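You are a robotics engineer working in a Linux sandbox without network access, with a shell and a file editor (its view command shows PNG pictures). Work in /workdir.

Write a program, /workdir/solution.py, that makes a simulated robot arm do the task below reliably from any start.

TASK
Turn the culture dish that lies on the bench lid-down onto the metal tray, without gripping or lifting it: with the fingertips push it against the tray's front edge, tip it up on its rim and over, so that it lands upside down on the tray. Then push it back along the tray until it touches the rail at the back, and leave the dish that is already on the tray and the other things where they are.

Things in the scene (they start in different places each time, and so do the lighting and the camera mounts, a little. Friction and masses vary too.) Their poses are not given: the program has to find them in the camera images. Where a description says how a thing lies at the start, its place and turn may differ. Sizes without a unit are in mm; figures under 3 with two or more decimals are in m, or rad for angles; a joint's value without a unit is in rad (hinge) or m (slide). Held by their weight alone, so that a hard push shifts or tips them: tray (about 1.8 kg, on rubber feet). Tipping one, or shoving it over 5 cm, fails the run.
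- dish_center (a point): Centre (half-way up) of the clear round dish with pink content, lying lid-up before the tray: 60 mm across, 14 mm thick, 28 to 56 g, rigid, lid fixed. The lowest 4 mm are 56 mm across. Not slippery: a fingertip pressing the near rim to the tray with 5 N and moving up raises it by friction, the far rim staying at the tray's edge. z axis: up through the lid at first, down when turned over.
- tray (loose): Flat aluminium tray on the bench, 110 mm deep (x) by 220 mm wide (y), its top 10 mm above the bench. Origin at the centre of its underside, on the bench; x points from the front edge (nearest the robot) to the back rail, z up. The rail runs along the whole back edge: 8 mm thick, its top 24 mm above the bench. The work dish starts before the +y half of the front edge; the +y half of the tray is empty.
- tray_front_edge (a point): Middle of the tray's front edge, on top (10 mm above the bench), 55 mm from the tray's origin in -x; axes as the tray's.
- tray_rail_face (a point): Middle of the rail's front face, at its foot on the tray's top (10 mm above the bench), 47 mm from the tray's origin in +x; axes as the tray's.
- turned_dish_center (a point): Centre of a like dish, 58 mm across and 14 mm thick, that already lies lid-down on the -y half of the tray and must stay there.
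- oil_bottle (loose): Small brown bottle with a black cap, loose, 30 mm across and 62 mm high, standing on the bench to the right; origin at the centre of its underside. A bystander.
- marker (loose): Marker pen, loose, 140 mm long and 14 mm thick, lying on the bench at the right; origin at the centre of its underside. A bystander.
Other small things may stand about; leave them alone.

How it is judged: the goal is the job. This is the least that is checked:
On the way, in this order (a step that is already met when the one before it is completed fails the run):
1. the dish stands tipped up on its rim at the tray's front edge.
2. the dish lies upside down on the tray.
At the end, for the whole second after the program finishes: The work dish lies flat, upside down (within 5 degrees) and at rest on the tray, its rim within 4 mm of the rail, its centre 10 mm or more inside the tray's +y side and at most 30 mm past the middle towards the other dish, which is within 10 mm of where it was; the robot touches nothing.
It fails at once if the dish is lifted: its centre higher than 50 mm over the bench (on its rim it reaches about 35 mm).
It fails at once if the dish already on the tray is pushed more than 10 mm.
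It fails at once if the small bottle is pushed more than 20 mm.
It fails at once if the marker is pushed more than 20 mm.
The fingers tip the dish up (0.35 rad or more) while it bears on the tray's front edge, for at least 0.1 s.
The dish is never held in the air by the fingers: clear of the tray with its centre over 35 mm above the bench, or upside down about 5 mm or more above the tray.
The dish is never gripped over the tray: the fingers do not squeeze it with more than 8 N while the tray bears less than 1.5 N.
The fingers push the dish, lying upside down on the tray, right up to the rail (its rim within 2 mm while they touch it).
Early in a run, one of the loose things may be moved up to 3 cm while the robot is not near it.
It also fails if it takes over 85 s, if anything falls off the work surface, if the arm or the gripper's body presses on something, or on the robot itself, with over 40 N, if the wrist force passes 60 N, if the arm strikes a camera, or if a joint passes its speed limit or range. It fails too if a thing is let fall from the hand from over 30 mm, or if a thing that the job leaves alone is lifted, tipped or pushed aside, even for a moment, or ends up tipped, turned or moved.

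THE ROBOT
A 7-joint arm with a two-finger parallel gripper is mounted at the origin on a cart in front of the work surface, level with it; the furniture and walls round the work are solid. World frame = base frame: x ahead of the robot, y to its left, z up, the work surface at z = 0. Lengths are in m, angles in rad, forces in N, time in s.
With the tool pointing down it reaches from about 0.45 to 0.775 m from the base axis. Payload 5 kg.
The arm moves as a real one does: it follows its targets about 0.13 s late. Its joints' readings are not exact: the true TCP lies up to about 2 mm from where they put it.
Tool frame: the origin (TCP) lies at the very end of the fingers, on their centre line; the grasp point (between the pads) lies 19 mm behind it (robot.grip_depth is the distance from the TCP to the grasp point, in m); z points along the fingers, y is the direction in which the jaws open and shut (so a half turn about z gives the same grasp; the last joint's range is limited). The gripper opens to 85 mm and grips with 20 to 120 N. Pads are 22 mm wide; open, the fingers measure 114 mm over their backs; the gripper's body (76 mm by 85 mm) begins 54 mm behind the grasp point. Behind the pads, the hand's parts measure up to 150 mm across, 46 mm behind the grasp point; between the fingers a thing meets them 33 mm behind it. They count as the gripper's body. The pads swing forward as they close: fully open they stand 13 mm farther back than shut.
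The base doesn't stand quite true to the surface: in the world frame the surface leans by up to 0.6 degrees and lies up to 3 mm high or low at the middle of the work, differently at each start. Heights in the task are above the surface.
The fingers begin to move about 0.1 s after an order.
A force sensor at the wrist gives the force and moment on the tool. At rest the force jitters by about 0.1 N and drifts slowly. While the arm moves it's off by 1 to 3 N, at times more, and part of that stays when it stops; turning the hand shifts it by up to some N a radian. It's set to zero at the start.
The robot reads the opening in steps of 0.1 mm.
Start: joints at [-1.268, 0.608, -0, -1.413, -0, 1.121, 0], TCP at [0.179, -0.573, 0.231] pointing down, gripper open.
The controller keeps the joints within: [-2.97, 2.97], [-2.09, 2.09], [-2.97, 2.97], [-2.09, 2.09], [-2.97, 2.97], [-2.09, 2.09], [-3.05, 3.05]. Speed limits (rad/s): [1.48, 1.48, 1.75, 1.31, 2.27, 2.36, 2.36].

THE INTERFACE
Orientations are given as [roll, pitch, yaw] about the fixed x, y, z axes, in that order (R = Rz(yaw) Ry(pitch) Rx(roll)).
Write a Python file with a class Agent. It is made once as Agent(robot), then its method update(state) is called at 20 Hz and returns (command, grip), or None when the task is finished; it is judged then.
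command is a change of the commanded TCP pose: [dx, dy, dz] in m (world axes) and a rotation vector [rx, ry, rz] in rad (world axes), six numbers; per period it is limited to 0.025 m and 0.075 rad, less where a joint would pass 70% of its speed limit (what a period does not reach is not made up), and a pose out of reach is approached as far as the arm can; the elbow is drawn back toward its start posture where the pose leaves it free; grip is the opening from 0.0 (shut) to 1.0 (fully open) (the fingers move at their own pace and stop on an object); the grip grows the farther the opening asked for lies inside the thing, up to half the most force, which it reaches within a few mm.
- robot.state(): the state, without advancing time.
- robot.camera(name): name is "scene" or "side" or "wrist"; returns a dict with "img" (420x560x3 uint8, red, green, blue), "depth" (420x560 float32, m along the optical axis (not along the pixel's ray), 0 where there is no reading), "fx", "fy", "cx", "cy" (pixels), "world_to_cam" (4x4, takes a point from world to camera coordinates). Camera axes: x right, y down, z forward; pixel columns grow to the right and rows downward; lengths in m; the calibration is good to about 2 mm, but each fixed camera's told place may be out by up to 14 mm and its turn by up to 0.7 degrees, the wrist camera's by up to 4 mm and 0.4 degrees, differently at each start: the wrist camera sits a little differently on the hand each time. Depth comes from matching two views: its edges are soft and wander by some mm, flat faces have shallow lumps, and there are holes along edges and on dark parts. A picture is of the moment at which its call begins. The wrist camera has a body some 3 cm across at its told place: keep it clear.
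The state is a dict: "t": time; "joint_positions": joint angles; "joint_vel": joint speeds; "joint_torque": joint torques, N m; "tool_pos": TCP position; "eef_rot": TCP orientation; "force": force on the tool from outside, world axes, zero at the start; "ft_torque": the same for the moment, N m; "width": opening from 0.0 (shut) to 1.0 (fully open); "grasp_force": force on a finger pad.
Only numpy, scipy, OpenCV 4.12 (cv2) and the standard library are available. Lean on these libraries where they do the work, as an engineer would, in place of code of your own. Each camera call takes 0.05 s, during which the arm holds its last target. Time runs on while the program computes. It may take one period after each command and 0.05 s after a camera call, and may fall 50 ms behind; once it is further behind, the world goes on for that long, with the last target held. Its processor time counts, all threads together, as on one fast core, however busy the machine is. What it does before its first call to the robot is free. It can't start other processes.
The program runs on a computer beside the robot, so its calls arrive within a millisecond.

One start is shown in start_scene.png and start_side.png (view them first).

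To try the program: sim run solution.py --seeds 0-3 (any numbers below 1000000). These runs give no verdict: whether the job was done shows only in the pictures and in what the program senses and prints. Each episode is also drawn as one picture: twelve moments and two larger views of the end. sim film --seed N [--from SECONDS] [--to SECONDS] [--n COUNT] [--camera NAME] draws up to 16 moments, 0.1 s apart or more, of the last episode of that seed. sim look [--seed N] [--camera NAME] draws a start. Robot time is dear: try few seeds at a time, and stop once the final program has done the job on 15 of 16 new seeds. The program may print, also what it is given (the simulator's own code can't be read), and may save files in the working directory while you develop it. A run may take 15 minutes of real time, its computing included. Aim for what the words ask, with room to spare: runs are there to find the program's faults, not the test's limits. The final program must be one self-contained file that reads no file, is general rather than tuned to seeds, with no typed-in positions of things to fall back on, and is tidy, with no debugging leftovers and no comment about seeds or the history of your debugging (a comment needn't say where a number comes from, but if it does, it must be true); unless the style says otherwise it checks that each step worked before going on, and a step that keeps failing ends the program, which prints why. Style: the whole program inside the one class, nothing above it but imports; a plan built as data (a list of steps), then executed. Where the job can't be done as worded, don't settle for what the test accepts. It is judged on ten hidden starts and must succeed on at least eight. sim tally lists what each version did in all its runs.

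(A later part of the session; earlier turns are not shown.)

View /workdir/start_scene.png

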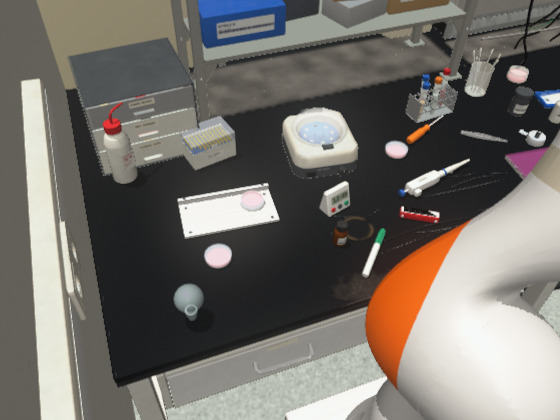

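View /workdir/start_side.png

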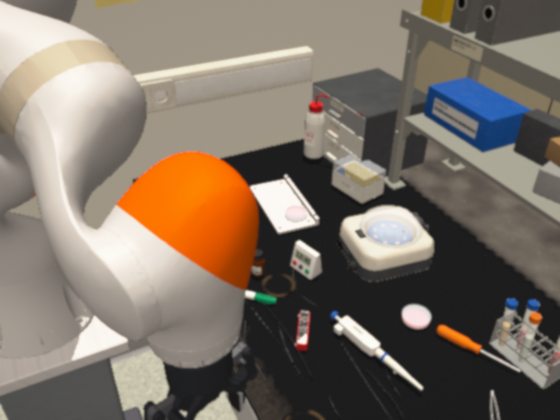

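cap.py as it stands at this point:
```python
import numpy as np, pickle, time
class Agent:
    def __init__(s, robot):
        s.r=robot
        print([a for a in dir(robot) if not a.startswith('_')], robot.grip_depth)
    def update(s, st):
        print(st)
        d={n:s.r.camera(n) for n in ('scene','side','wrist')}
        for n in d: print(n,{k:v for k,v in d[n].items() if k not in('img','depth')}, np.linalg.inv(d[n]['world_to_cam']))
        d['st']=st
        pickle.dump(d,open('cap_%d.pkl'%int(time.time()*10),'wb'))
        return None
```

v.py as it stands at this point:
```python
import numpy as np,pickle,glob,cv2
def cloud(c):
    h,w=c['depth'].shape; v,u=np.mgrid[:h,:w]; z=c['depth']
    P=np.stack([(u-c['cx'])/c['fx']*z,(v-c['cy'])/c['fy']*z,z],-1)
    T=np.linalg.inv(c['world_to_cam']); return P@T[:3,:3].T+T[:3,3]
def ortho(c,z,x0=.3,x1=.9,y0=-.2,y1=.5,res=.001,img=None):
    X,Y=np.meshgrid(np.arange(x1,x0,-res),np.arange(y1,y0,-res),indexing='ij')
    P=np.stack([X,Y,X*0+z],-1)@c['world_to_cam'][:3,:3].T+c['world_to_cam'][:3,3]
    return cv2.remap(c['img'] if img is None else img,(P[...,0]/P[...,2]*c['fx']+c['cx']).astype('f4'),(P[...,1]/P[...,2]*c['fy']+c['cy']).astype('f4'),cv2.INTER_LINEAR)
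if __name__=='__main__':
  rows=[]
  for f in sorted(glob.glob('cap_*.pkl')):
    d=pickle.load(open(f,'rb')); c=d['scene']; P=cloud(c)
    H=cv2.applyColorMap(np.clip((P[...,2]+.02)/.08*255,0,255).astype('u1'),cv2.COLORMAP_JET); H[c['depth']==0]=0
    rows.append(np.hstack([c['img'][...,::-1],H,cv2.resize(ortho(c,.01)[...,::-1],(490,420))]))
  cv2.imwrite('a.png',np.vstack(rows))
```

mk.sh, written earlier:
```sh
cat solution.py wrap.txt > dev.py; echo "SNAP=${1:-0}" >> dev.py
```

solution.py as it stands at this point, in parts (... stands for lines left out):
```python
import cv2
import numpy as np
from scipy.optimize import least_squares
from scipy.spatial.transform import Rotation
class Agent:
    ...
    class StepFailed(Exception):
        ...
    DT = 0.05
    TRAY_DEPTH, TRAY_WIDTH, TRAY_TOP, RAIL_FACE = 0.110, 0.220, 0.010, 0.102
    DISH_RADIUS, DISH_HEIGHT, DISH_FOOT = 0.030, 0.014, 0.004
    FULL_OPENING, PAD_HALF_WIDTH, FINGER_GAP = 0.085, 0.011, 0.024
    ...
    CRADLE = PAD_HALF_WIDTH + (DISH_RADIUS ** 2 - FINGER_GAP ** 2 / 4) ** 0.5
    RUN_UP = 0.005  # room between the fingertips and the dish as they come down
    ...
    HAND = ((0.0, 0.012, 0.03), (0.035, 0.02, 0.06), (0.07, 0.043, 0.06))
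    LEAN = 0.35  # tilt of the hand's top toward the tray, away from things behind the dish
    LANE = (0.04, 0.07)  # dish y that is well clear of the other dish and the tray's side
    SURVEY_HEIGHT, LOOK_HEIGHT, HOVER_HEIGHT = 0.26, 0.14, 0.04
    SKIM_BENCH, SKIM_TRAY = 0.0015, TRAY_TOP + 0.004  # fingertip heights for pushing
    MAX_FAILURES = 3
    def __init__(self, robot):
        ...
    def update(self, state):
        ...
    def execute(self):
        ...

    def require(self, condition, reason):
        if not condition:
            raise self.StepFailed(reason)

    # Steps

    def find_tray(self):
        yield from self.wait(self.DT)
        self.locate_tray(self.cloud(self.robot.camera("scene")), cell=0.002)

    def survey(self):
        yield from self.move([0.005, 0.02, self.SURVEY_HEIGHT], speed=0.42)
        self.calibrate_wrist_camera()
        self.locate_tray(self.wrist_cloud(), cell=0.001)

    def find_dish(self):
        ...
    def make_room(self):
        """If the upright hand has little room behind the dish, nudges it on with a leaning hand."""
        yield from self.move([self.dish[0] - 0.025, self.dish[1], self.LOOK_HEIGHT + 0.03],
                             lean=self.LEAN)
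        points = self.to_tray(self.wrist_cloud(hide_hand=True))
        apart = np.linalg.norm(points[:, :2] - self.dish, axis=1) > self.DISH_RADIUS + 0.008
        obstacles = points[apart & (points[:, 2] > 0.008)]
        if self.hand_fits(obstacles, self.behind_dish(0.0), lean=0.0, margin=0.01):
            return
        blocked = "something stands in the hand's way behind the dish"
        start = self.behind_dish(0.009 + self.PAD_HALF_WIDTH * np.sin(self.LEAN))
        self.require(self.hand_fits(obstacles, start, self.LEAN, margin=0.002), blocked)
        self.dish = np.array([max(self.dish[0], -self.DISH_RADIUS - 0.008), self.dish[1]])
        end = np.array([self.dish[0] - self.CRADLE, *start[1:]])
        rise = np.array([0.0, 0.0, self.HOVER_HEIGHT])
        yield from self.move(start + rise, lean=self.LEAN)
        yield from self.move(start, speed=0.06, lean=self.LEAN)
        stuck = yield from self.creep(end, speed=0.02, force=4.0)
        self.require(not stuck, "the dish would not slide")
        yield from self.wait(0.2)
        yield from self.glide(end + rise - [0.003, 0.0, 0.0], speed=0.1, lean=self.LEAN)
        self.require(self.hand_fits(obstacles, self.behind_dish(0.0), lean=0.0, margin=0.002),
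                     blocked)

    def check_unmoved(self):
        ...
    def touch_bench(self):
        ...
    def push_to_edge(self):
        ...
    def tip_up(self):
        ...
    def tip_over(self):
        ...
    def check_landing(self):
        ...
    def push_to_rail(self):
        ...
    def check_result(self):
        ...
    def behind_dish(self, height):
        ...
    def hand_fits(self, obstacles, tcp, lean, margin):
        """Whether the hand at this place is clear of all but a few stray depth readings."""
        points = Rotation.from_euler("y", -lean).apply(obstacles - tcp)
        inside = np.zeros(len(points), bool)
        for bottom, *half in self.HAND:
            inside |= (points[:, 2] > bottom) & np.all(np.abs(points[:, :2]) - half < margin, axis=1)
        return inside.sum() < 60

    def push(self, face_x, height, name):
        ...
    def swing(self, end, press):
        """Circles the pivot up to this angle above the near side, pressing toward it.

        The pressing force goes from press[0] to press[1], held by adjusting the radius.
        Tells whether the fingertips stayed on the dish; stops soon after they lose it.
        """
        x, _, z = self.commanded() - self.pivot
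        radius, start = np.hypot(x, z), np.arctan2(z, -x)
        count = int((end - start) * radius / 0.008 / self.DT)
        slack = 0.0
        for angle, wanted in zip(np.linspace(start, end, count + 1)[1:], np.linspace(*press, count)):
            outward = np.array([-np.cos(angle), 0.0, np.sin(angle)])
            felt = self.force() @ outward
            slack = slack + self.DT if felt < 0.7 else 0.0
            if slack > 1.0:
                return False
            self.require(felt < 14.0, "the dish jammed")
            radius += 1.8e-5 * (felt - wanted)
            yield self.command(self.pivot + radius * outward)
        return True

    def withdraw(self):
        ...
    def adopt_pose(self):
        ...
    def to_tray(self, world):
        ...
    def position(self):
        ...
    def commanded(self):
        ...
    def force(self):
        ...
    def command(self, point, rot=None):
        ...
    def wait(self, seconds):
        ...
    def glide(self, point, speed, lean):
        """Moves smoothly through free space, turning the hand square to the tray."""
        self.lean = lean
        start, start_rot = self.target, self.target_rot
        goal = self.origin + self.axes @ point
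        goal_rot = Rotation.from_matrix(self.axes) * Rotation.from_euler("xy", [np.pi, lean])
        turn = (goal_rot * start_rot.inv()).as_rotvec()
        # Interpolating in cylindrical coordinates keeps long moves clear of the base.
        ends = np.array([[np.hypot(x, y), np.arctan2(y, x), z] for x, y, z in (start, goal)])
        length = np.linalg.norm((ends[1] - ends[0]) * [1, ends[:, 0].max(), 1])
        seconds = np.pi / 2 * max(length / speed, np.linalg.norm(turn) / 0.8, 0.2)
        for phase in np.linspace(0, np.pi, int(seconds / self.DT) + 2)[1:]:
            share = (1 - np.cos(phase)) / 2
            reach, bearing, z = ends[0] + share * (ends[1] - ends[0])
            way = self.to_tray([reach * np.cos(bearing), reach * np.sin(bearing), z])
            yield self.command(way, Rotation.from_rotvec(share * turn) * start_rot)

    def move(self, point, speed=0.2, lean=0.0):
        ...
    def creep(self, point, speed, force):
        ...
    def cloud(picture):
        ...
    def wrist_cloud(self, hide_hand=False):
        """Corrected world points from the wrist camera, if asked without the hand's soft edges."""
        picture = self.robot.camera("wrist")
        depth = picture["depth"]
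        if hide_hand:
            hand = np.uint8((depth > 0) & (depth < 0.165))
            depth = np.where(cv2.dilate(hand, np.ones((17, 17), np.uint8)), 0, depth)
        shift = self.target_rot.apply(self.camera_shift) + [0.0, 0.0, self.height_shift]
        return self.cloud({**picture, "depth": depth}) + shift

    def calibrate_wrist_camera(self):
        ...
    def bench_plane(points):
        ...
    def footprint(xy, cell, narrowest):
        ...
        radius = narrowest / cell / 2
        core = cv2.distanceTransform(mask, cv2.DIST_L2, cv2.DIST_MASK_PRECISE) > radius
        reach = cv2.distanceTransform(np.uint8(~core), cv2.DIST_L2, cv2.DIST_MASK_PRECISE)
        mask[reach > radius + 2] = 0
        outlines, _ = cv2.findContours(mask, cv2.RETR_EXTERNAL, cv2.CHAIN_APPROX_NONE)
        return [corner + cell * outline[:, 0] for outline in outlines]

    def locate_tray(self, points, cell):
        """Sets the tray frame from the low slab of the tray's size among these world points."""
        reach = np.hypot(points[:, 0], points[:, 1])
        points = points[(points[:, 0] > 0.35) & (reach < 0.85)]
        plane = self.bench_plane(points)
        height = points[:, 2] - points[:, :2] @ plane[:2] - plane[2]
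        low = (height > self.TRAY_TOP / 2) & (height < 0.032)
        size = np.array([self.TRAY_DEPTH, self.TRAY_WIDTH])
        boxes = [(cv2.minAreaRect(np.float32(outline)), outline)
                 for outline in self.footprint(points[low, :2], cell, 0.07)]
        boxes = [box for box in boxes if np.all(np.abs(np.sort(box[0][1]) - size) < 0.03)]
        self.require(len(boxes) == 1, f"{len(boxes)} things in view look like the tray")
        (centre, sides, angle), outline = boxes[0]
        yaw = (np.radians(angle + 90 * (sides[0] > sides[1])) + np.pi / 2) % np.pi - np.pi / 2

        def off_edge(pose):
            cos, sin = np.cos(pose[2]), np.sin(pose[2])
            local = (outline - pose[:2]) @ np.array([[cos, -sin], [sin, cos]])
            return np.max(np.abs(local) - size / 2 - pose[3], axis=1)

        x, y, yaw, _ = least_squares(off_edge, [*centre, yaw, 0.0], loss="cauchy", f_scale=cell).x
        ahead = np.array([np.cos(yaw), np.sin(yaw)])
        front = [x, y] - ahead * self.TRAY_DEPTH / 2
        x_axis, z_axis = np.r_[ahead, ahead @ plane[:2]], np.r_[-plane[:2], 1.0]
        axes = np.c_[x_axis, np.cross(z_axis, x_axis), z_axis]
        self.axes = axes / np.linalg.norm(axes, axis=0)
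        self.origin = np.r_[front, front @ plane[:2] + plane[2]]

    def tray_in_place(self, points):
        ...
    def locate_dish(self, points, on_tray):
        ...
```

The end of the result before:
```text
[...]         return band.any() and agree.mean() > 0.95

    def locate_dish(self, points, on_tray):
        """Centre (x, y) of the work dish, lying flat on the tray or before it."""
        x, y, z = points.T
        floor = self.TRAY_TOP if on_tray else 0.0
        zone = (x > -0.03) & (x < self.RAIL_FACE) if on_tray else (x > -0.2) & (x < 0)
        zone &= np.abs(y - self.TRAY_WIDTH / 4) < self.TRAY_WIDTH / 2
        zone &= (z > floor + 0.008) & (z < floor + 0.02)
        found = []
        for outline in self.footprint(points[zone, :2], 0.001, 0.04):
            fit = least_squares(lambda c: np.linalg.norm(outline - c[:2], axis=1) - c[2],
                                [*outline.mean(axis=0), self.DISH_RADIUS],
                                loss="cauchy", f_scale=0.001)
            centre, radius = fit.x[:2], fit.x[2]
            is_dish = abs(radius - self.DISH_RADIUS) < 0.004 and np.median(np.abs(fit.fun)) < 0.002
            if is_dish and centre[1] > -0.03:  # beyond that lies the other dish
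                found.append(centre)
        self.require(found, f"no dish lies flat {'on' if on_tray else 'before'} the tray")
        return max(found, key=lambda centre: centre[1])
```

```bash
cd /workdir; python3 - <<'E'
s=open('solution.py').read()
def rep(a,b):
    global s
    assert s.count(a)==1,a
    s=s.replace(a,b)
rep('''        seconds = np.pi / 2 * max(length / speed, np.linalg.norm(turn) / 0.8, 0.2)
''','''        climb = abs(goal[2] - start[2])
        seconds = np.pi / 2 * max(length / speed, climb / 0.2, np.linalg.norm(turn) / 0.8, 0.2)
''')
rep('''        for angle, wanted in zip(np.linspace(start, end, count + 1)[1:], np.linspace(*press, count)):
''','''        angles = np.linspace(start, end, count + 1)[1:]
        for angle, wanted in zip(angles, np.linspace(*press, count)):
''')
rep('''            inside |= (points[:, 2] > bottom) & np.all(np.abs(points[:, :2]) - half < margin, axis=1)
''','''            within = np.all(np.abs(points[:, :2]) - half < margin, axis=1)
            inside |= within & (points[:, 2] > bottom)
''')
rep('"""If the upright hand has little room behind the dish, nudges it on with a leaning hand."""','"""If there is little room behind the dish, nudges it on with the hand leaning."""')
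rep('"""Corrected world points from the wrist camera, if asked without the hand\'s soft edges."""','"""Corrected world points from the wrist camera; hide_hand drops the hand\'s pixels."""')
open('solution.py','w').write(s)
E
cat > ends.py <<'E'
import cv2,numpy as np,glob,sys,os
I=[]
for s in sys.argv[1:]:
    f=max(glob.glob(f'pics/film_*_{s}.png'),key=os.path.getmtime); i=cv2.resize(cv2.imread(f)[675:],None,fx=.75,fy=.75); cv2.putText(i,s,(10,320),0,.8,(0,255,0),2); I.append(i)
cv2.imwrite('a.png',np.vstack([np.hstack(I[k:k+2]) for k in range(0,len(I),2)]))
E
sim run solution.py --seeds 1000-1003 | grep -v drawn; python3 ends.py 1000 1001 1002 1003
```

View /workdir/a.png

```text
seed 1000: ran (49.4 s, 0.05 s of it while the program computed)
  peaks (forces smoothed over 0.04 s; joint_speed as a share of its limit): {'wrist_N': 7.48, 'joint_speed': 0.48}
  printed:
    Done: the dish lies turned over on the tray, 0.4 mm from the rail, its centre 71 mm from the tray's side.
seed 1001: ran (49.65 s)
  peaks (forces smoothed over 0.04 s; joint_speed as a share of its limit): {'wrist_N': 11.36, 'joint_speed': 0.46}
  printed:
    Done: the dish lies turned over on the tray, 0.2 mm from the rail, its centre 68 mm from the tray's side.
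seed 1002: ran (51.87 s, 0.07 s of it while the program computed)
  peaks (forces smoothed over 0.04 s; joint_speed as a share of its limit): {'wrist_N': 8.96, 'joint_speed': 0.44}
  printed:
    Done: the dish lies turned over on the tray, 0.1 mm from the rail, its centre 68 mm from the tray's side.
seed 1003: ran (46.65 s)
  peaks (forces smoothed over 0.04 s; joint_speed as a share of its limit): {'wrist_N': 7.59, 'joint_speed': 0.59}
  printed:
    Step 'find tray' failed: 0 things in view look like the tray.
    Done: the dish lies turned over on the tray, 0.7 mm from the rail, its centre 48 mm from the tray's side.
4 run
```

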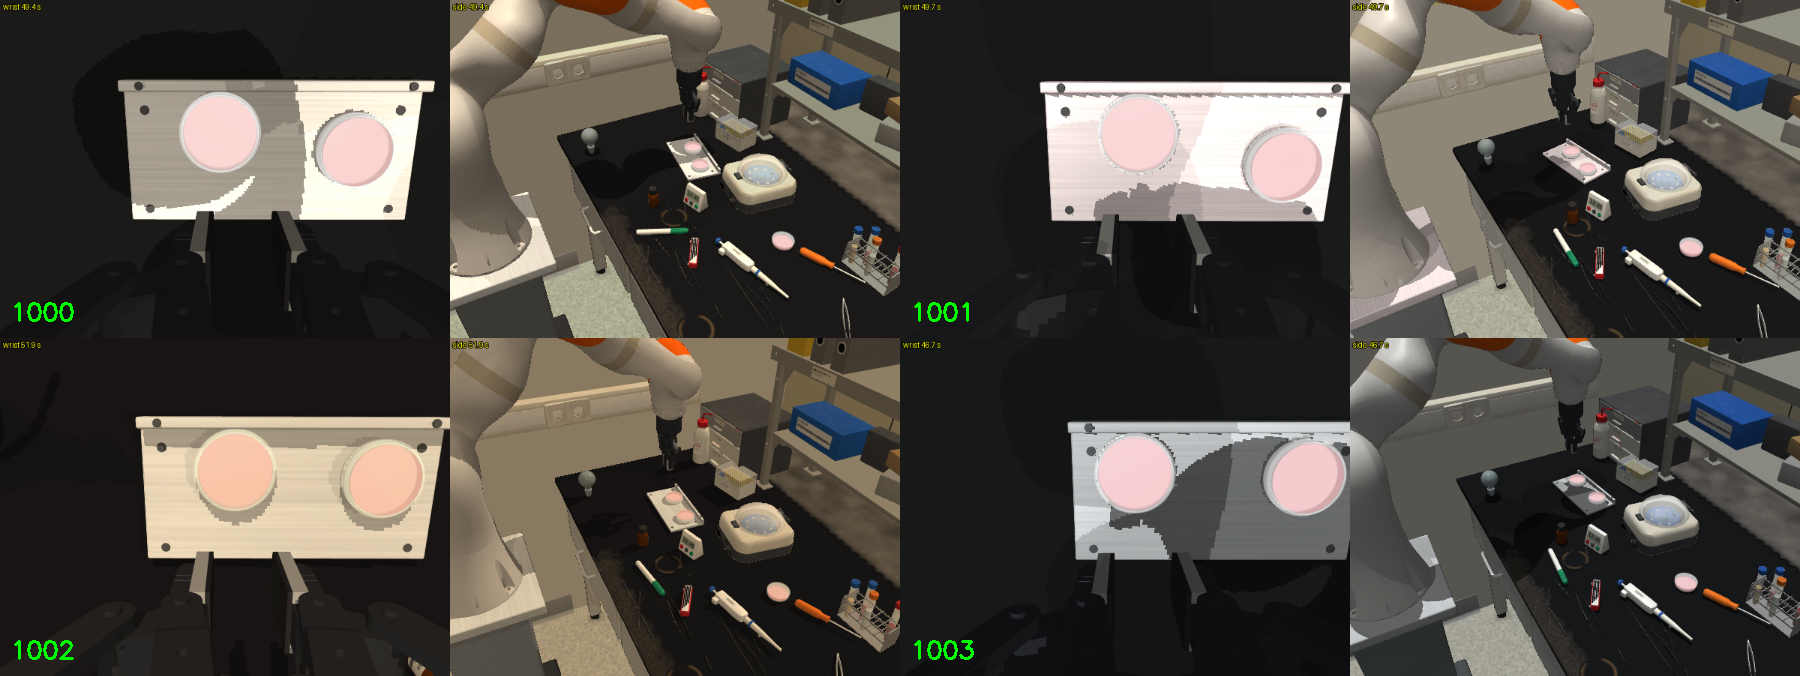

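```bash
cd /workdir; cat > cap.py <<'E'
import pickle, time
class Agent:
    def __init__(s, robot): s.r=robot
    def update(s, st):
        pickle.dump([s.r.camera('scene') for i in range(10)],open('d/sc_%d.pkl'%int(time.time()*1000),'wb'))
E
sim run cap.py --seeds 1003 >/dev/null; sim run cap.py --seeds 149,107,106 >/dev/null; cat > t1.py <<'E'
from v import *
from solution import Agent
I=[]
for f in sorted(glob.glob('d/sc_*')):
    o=[]
    for k,c in enumerate(pickle.load(open(f,'rb'))):
        P=Agent.cloud(c); P=P[(P[:,0]>.35)&(np.hypot(P[:,0],P[:,1])<.85)]; pl=Agent.bench_plane(P); h=P[:,2]-P[:,:2]@pl[:2]-pl[2]
        L=P[(h>.005)&(h<.032),:2]; O=Agent.footprint(L,.002,.07)
        o.append([tuple(int(x*1e3) for x in sorted(cv2.minAreaRect(np.float32(q))[1])) for q in O])
        if k<4:
            im=np.zeros((225,350,3),'u1'); g=lambda p:(((.5-p[:,1])*500).astype(int).clip(0,349),((.85-p[:,0])*500).astype(int).clip(0,224))
            x,y=g(L); im[y,x]=200
            for q in O: x,y=g(q); im[y,x]=(0,0,255)
            I.append(im)
    print(o)
cv2.imwrite('a.png',np.vstack([np.hstack(I[k:k+4]) for k in range(0,len(I),4)]))
E
python3 t1.py
```

View /workdir/a.png

```text
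[[(134, 228)], [(142, 229)], [(129, 230)], [(136, 228)], [(137, 229)], [(134, 231)], [(145, 226)], [(136, 230)], [(136, 228)], [(137, 230)]]
[[(133, 229)], [(142, 224)], [(128, 224)], [(127, 221)], [(135, 223)], [(141, 221)], [(142, 221)], [(128, 223)], [(125, 227)], [(137, 223)]]
[[(138, 227)], [(128, 228)], [(128, 226)], [(122, 225)], [(132, 223)], [(139, 232)], [(133, 227)], [(133, 222)], [(133, 226)], [(140, 226)]]
[[(132, 228)], [(123, 224)], [(131, 228)], [(135, 225)], [(125, 223)], [(136, 221)], [(135, 228)], [(139, 230)], [(125, 226)], [(121, 225)]]
```

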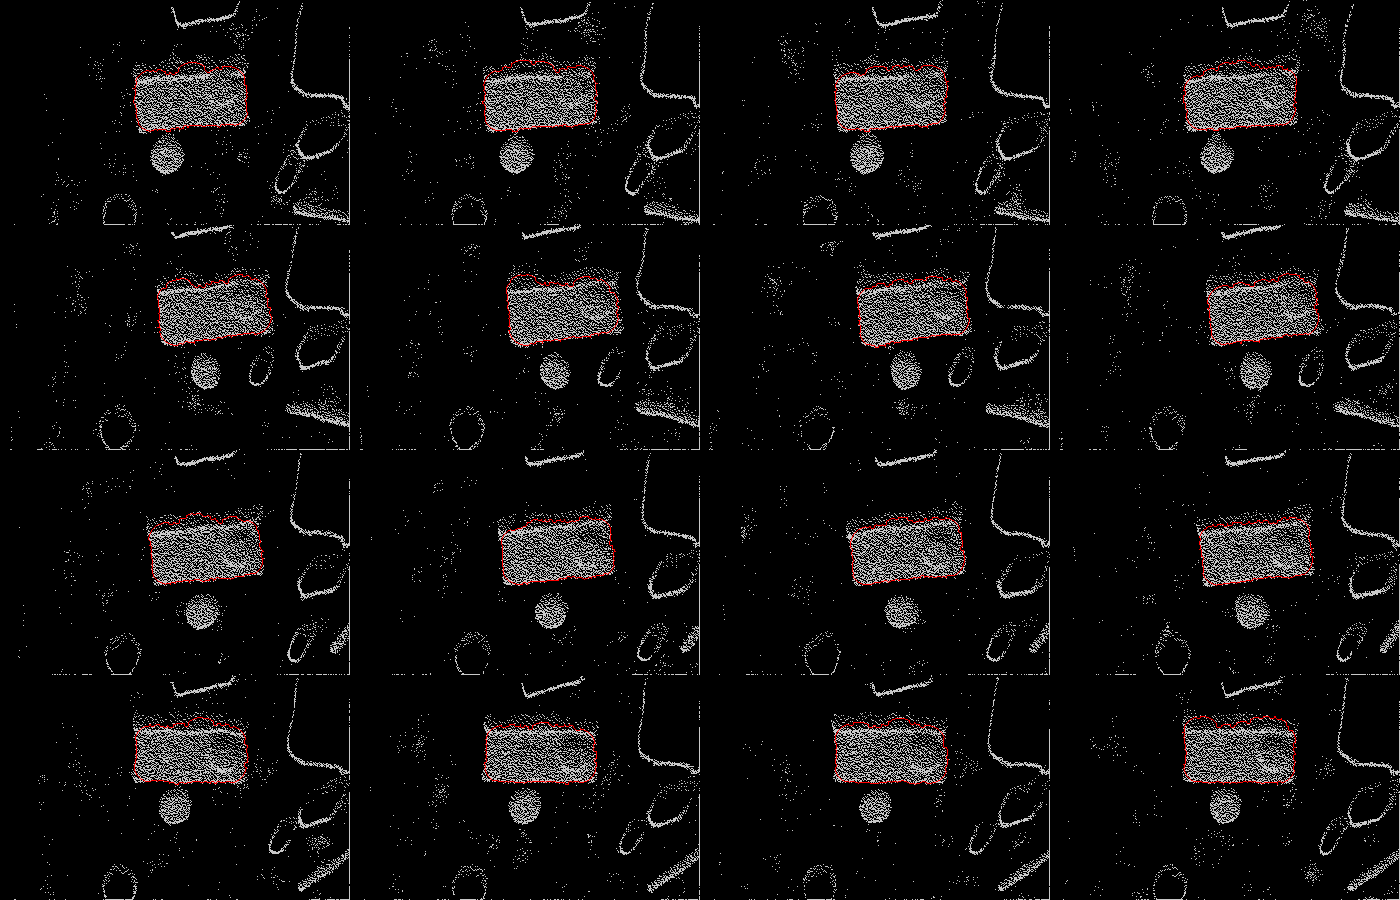

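```bash
cd /workdir; python3 - <<'E'
s=open('solution.py').read()
def rep(a,b):
    global s
    assert s.count(a)==1,a
    s=s.replace(a,b)
rep('''    def find_tray(self):
''','''    def find_tray(self):
        """A rough fix from the scene camera, whose depth smears the tray's far edge."""
''')
rep('cell=0.002)','cell=0.002, tolerance=0.07)')
rep('cell=0.001)','cell=0.001, tolerance=0.03)')
rep('def locate_tray(self, points, cell):','def locate_tray(self, points, cell, tolerance):')
rep('- size) < 0.03)]','- size) < tolerance)]')
open('solution.py','w').write(s)
from v import *
from solution import Agent
for f in sorted(glob.glob('d/sc_*')):
    o=[]
    for c in pickle.load(open(f,'rb')):
        a=Agent(None); a.locate_tray(a.cloud(c),.002,.07); o.append([*a.origin[:2]*1e3,np.degrees(np.arctan2(a.axes[1,0],a.axes[0,0]))])
    print(np.mean(o,0).round(1),np.ptp(o,axis=0).round(1))
E
sim run solution.py --seeds 2000-2003 | grep -v drawn;sim run solution.py --seeds 2004-2007 | grep -v drawn; python3 ends.py $(seq 2000 2007)
```

View /workdir/a.png

```text
[598.  114.2   3.5] [7.  6.6 2.5]
[623.5  66.2   7.4] [3.  2.9 1.6]
[593.2  79.9   5.9] [7.  8.5 2.4]
[ 6.364e+02  1.200e+02 -4.000e-01] [2.7 3.4 1.3]
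seed 2000: ran (47.4 s, 0.05 s of it while the program computed)
  peaks (forces smoothed over 0.04 s; joint_speed as a share of its limit): {'wrist_N': 8.73, 'joint_speed': 0.51}
  printed:
    Done: the dish lies turned over on the tray, 0.7 mm from the rail, its centre 71 mm from the tray's side.
seed 2001: ran (48.31 s, 0.06 s of it while the program computed)
  peaks (forces smoothed over 0.04 s; joint_speed as a share of its limit): {'wrist_N': 11.89, 'joint_speed': 0.51}
  printed:
    Done: the dish lies turned over on the tray, 0.6 mm from the rail, its centre 70 mm from the tray's side.
seed 2002: ran (48.95 s)
  peaks (forces smoothed over 0.04 s; joint_speed as a share of its limit): {'wrist_N': 8.37, 'joint_speed': 0.44}
  printed:
    Done: the dish lies turned over on the tray, 0.6 mm from the rail, its centre 70 mm from the tray's side.
seed 2003: ran (50.1 s, 0.05 s of it while the program computed)
  peaks (forces smoothed over 0.04 s; joint_speed as a share of its limit): {'wrist_N': 9.12, 'joint_speed': 0.58}
  printed:
    Done: the dish lies turned over on the tray, 0.7 mm from the rail, its centre 78 mm from the tray's side.
4 run
seed 2004: ran (46.15 s)
  peaks (forces smoothed over 0.04 s; joint_speed as a share of its limit): {'wrist_N': 8.64, 'joint_speed': 0.54}
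  printed:
    Done: the dish lies turned over on the tray, 0.2 mm from the rail, its centre 73 mm from the tray's side.
seed 2005: ran (47.05 s)
  peaks (forces smoothed over 0.04 s; joint_speed as a share of its limit): {'wrist_N': 11.23, 'joint_speed': 0.48}
  printed:
    Done: the dish lies turned over on the tray, 0.5 mm from the rail, its centre 55 mm from the tray's side.
seed 2006: ran (49.7 s)
  peaks (forces smoothed over 0.04 s; joint_speed as a share of its limit): {'wrist_N': 8.97, 'joint_speed': 0.52}
  printed:
    Done: the dish lies turned over on the tray, 0.2 mm from the rail, its centre 44 mm from the tray's side.
seed 2007: ran (47.05 s)
  peaks (forces smoothed over 0.04 s; joint_speed as a share of its limit): {'wrist_N': 9.12, 'joint_speed': 0.47}
  printed:
    Done: the dish lies turned over on the tray, 0.8 mm from the rail, its centre 75 mm from the tray's side.
4 run
```

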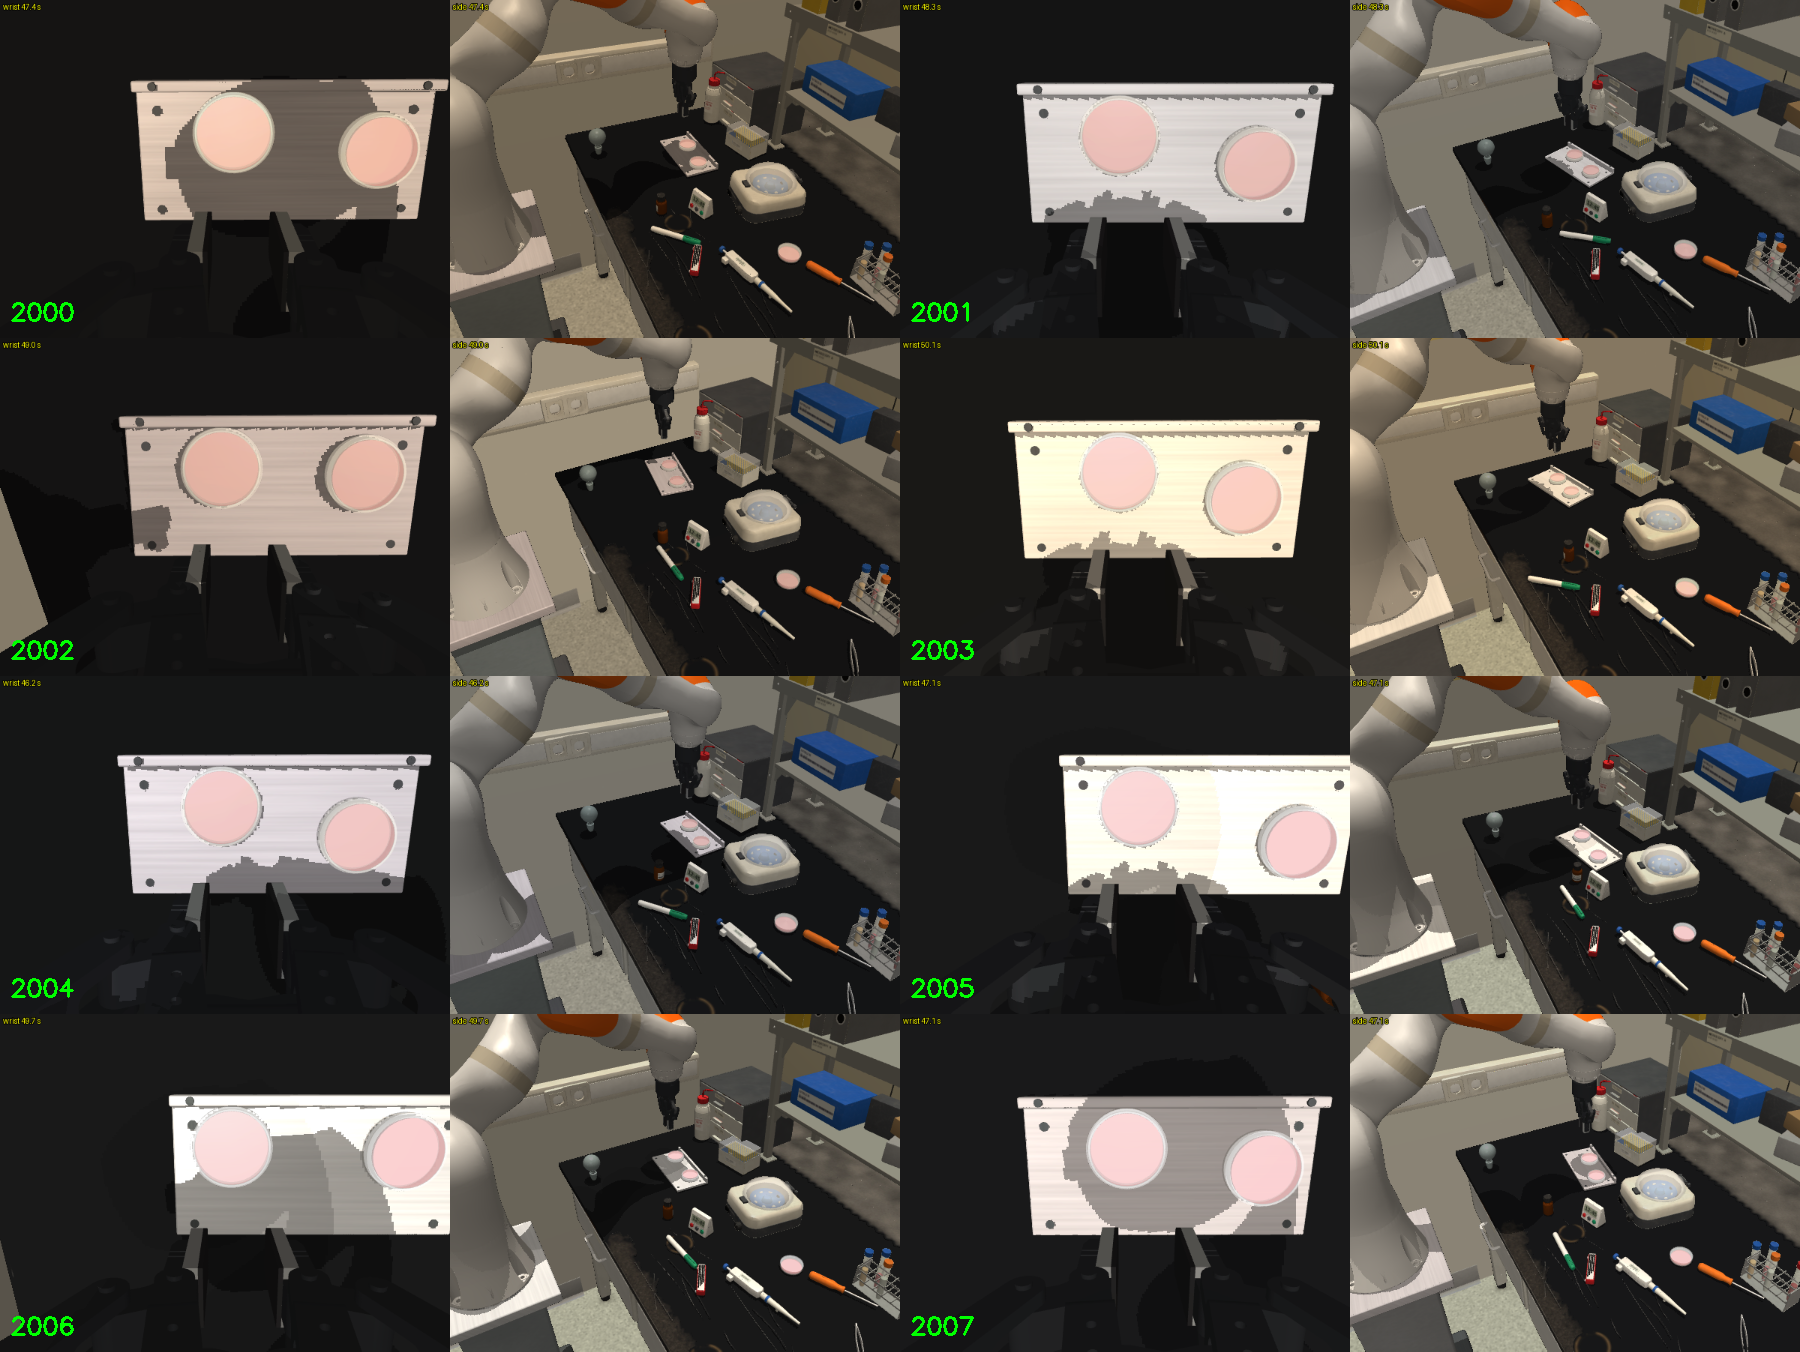

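```bash
cd /workdir; sim run solution.py --seeds 2008-2011 | grep -v drawn;sim run solution.py --seeds 2012-2015 | grep -v drawn; python3 ends.py $(seq 2008 2015); sim tally
```

View /workdir/a.png

```text
seed 2008: ran (47.8 s)
  peaks (forces smoothed over 0.04 s; joint_speed as a share of its limit): {'wrist_N': 8.16, 'joint_speed': 0.43}
  printed:
    Done: the dish lies turned over on the tray, 0.7 mm from the rail, its centre 50 mm from the tray's side.
seed 2009: ran (49.7 s)
  peaks (forces smoothed over 0.04 s; joint_speed as a share of its limit): {'wrist_N': 10.13, 'joint_speed': 0.43}
  printed:
    Done: the dish lies turned over on the tray, 0.5 mm from the rail, its centre 66 mm from the tray's side.
seed 2010: ran (46.01 s, 0.06 s of it while the program computed)
  peaks (forces smoothed over 0.04 s; joint_speed as a share of its limit): {'wrist_N': 5.93, 'joint_speed': 0.55}
  printed:
    Done: the dish lies turned over on the tray, 1.0 mm from the rail, its centre 55 mm from the tray's side.
seed 2011: ran (51.2 s, 0.05 s of it while the program computed)
  peaks (forces smoothed over 0.04 s; joint_speed as a share of its limit): {'wrist_N': 9.79, 'joint_speed': 0.5}
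  printed:
    Done: the dish lies turned over on the tray, 0.5 mm from the rail, its centre 71 mm from the tray's side.
4 run
seed 2012: ran (48.45 s)
  peaks (forces smoothed over 0.04 s; joint_speed as a share of its limit): {'wrist_N': 7.21, 'joint_speed': 0.57}
  printed:
    Done: the dish lies turned over on the tray, 0.5 mm from the rail, its centre 42 mm from the tray's side.
seed 2013: ran (46.9 s)
  peaks (forces smoothed over 0.04 s; joint_speed as a share of its limit): {'wrist_N': 8.65, 'joint_speed': 0.58}
  printed:
    Done: the dish lies turned over on the tray, 0.3 mm from the rail, its centre 64 mm from the tray's side.
seed 2014: ran (45.0 s)
  peaks (forces smoothed over 0.04 s; joint_speed as a share of its limit): {'wrist_N': 6.95, 'joint_speed': 0.65}
  printed:
    Done: the dish lies turned over on the tray, 0.5 mm from the rail, its centre 41 mm from the tray's side.
seed 2015: ran (48.3 s)
  peaks (forces smoothed over 0.04 s; joint_speed as a share of its limit): {'wrist_N': 7.54, 'joint_speed': 0.48}
  printed:
    Done: the dish lies turned over on the tray, 0.7 mm from the rail, its centre 70 mm from the tray's side.
4 run
version 1, cap.py: 4 runs, on seeds 0-3; peak wrist force 0 N, highest fall 0 mm, largest shift of a thing to be left alone 0 mm
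version 2, ex.py: 1 runs, on seeds 12; peak wrist force 36 N, highest fall 0 mm, largest shift of a thing to be left alone 0 mm
version 3, dev.py: 1 runs, on seeds 0; peak wrist force 1 N, highest fall 0 mm, largest shift of a thing to be left alone 0 mm
version 4, dev.py: 1 runs, on seeds 0; peak wrist force 25 N, highest fall 12 mm, largest shift of a thing to be left alone 0 mm
version 5, dev.py: 1 runs, on seeds 0; peak wrist force 6 N, highest fall 6 mm, largest shift of a thing to be left alone 0 mm
version 6, dev.py: 3 runs, on seeds 1-3; peak wrist force 9 N, highest fall 7 mm, largest shift of a thing to be left alone 0 mm
version 7, dev.py: 4 runs, on seeds 1,3,12,102; peak wrist force 8 N, highest fall 10 mm, largest shift of a thing to be left alone 0 mm
version 8, dev.py: 2 runs, on seeds 172,180; peak wrist force 8 N, highest fall 7 mm, largest shift of a thing to be left alone 0 mm
version 9, dev.py: 1 runs, on seeds 5; peak wrist force 9 N, highest fall 9 mm, largest shift of a thing to be left alone 0 mm
version 10, solution.py: 4 runs, on seeds 1000-1003; peak wrist force 11 N, highest fall 9 mm, largest shift of a thing to be left alone 0 mm
version 11, cap.py: 4 runs, on seeds 106-107,149,1003; peak wrist force 0 N, highest fall 0 mm, largest shift of a thing to be left alone 0 mm
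version 12, solution.py as it stands: 16 runs, on seeds 2000-2015; peak wrist force 12 N, highest fall 10 mm, largest shift of a thing to be left alone 0 mm
```

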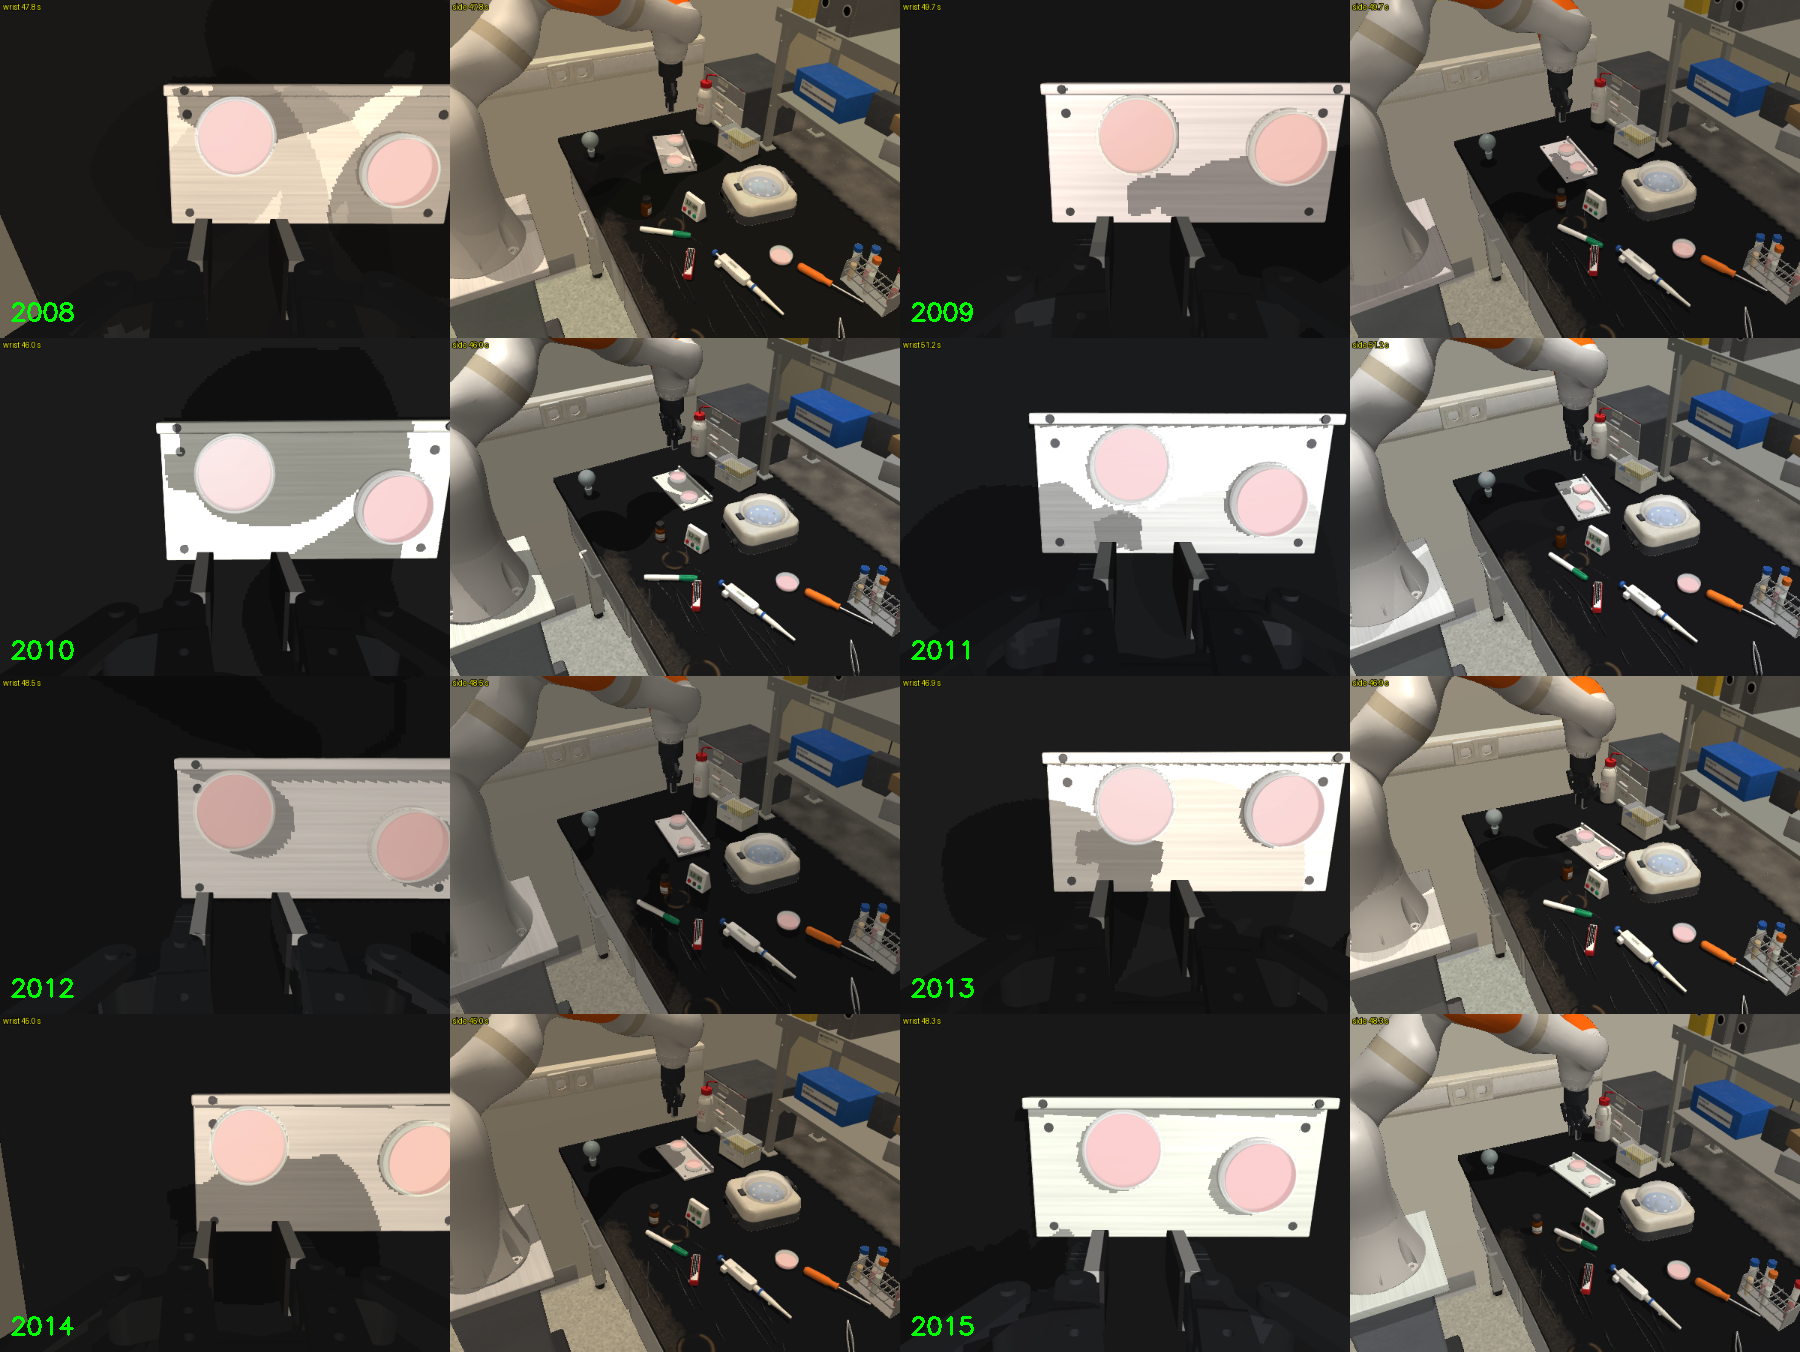

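```bash
cd /workdir; sim film --seed 2001 --from 19 --to 38 --n 16 --camera wrist; cp $(ls -t pics/part* | head -1) /tmp/f.png; rm -rf d L __pycache__ a.png b.png c.py cap.py dev.py ends.py ex.py mk.sh p.py plot.py q.py sec.py t0.py t1.py v.py wrap.txt; ls; sim tally | tail -1
```

View /tmp/f.png

```text
picture: /workdir/pics/part_4_2001.png
pics
solution.py
start_scene.png
start_side.png
version 12, solution.py as it stands: 16 runs, on seeds 2000-2015; peak wrist force 12 N, highest fall 10 mm, largest shift of a thing to be left alone 0 mm
```

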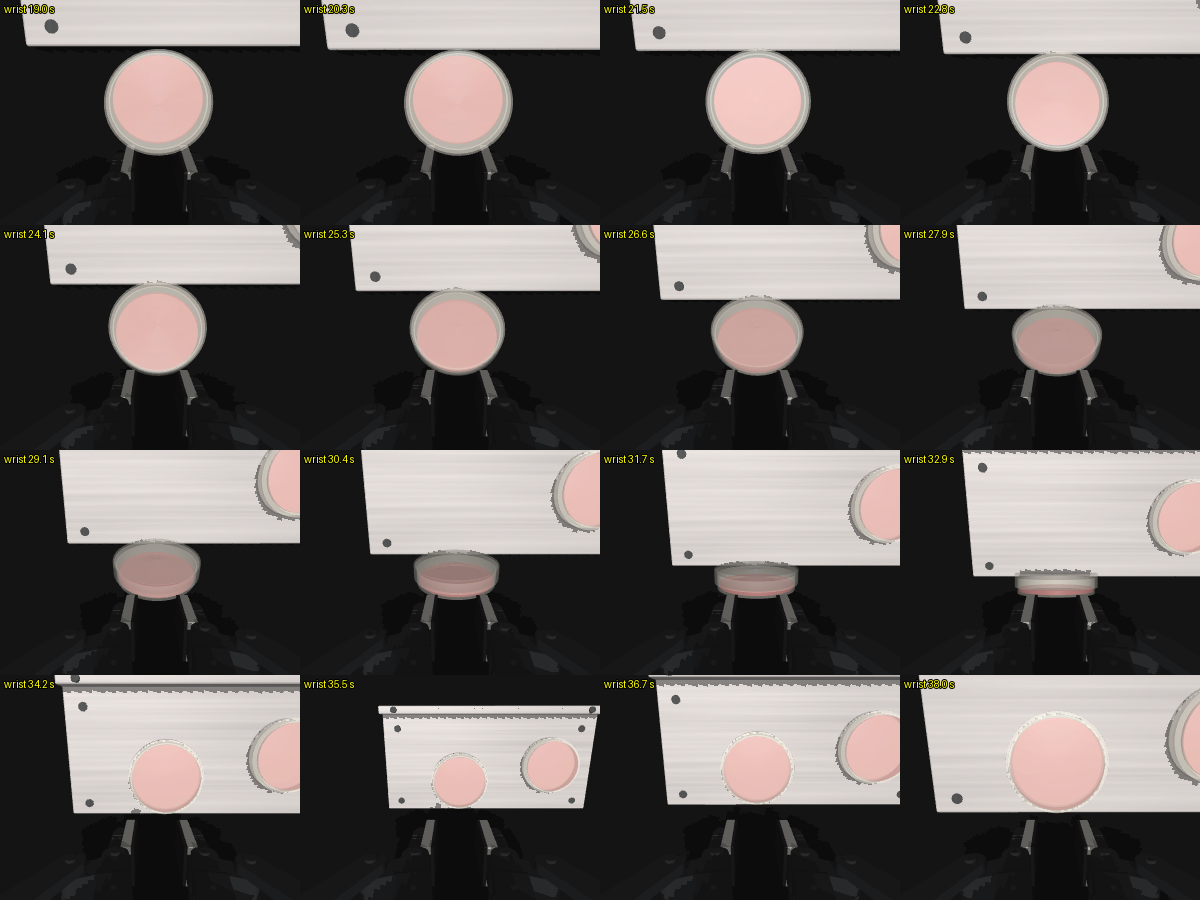

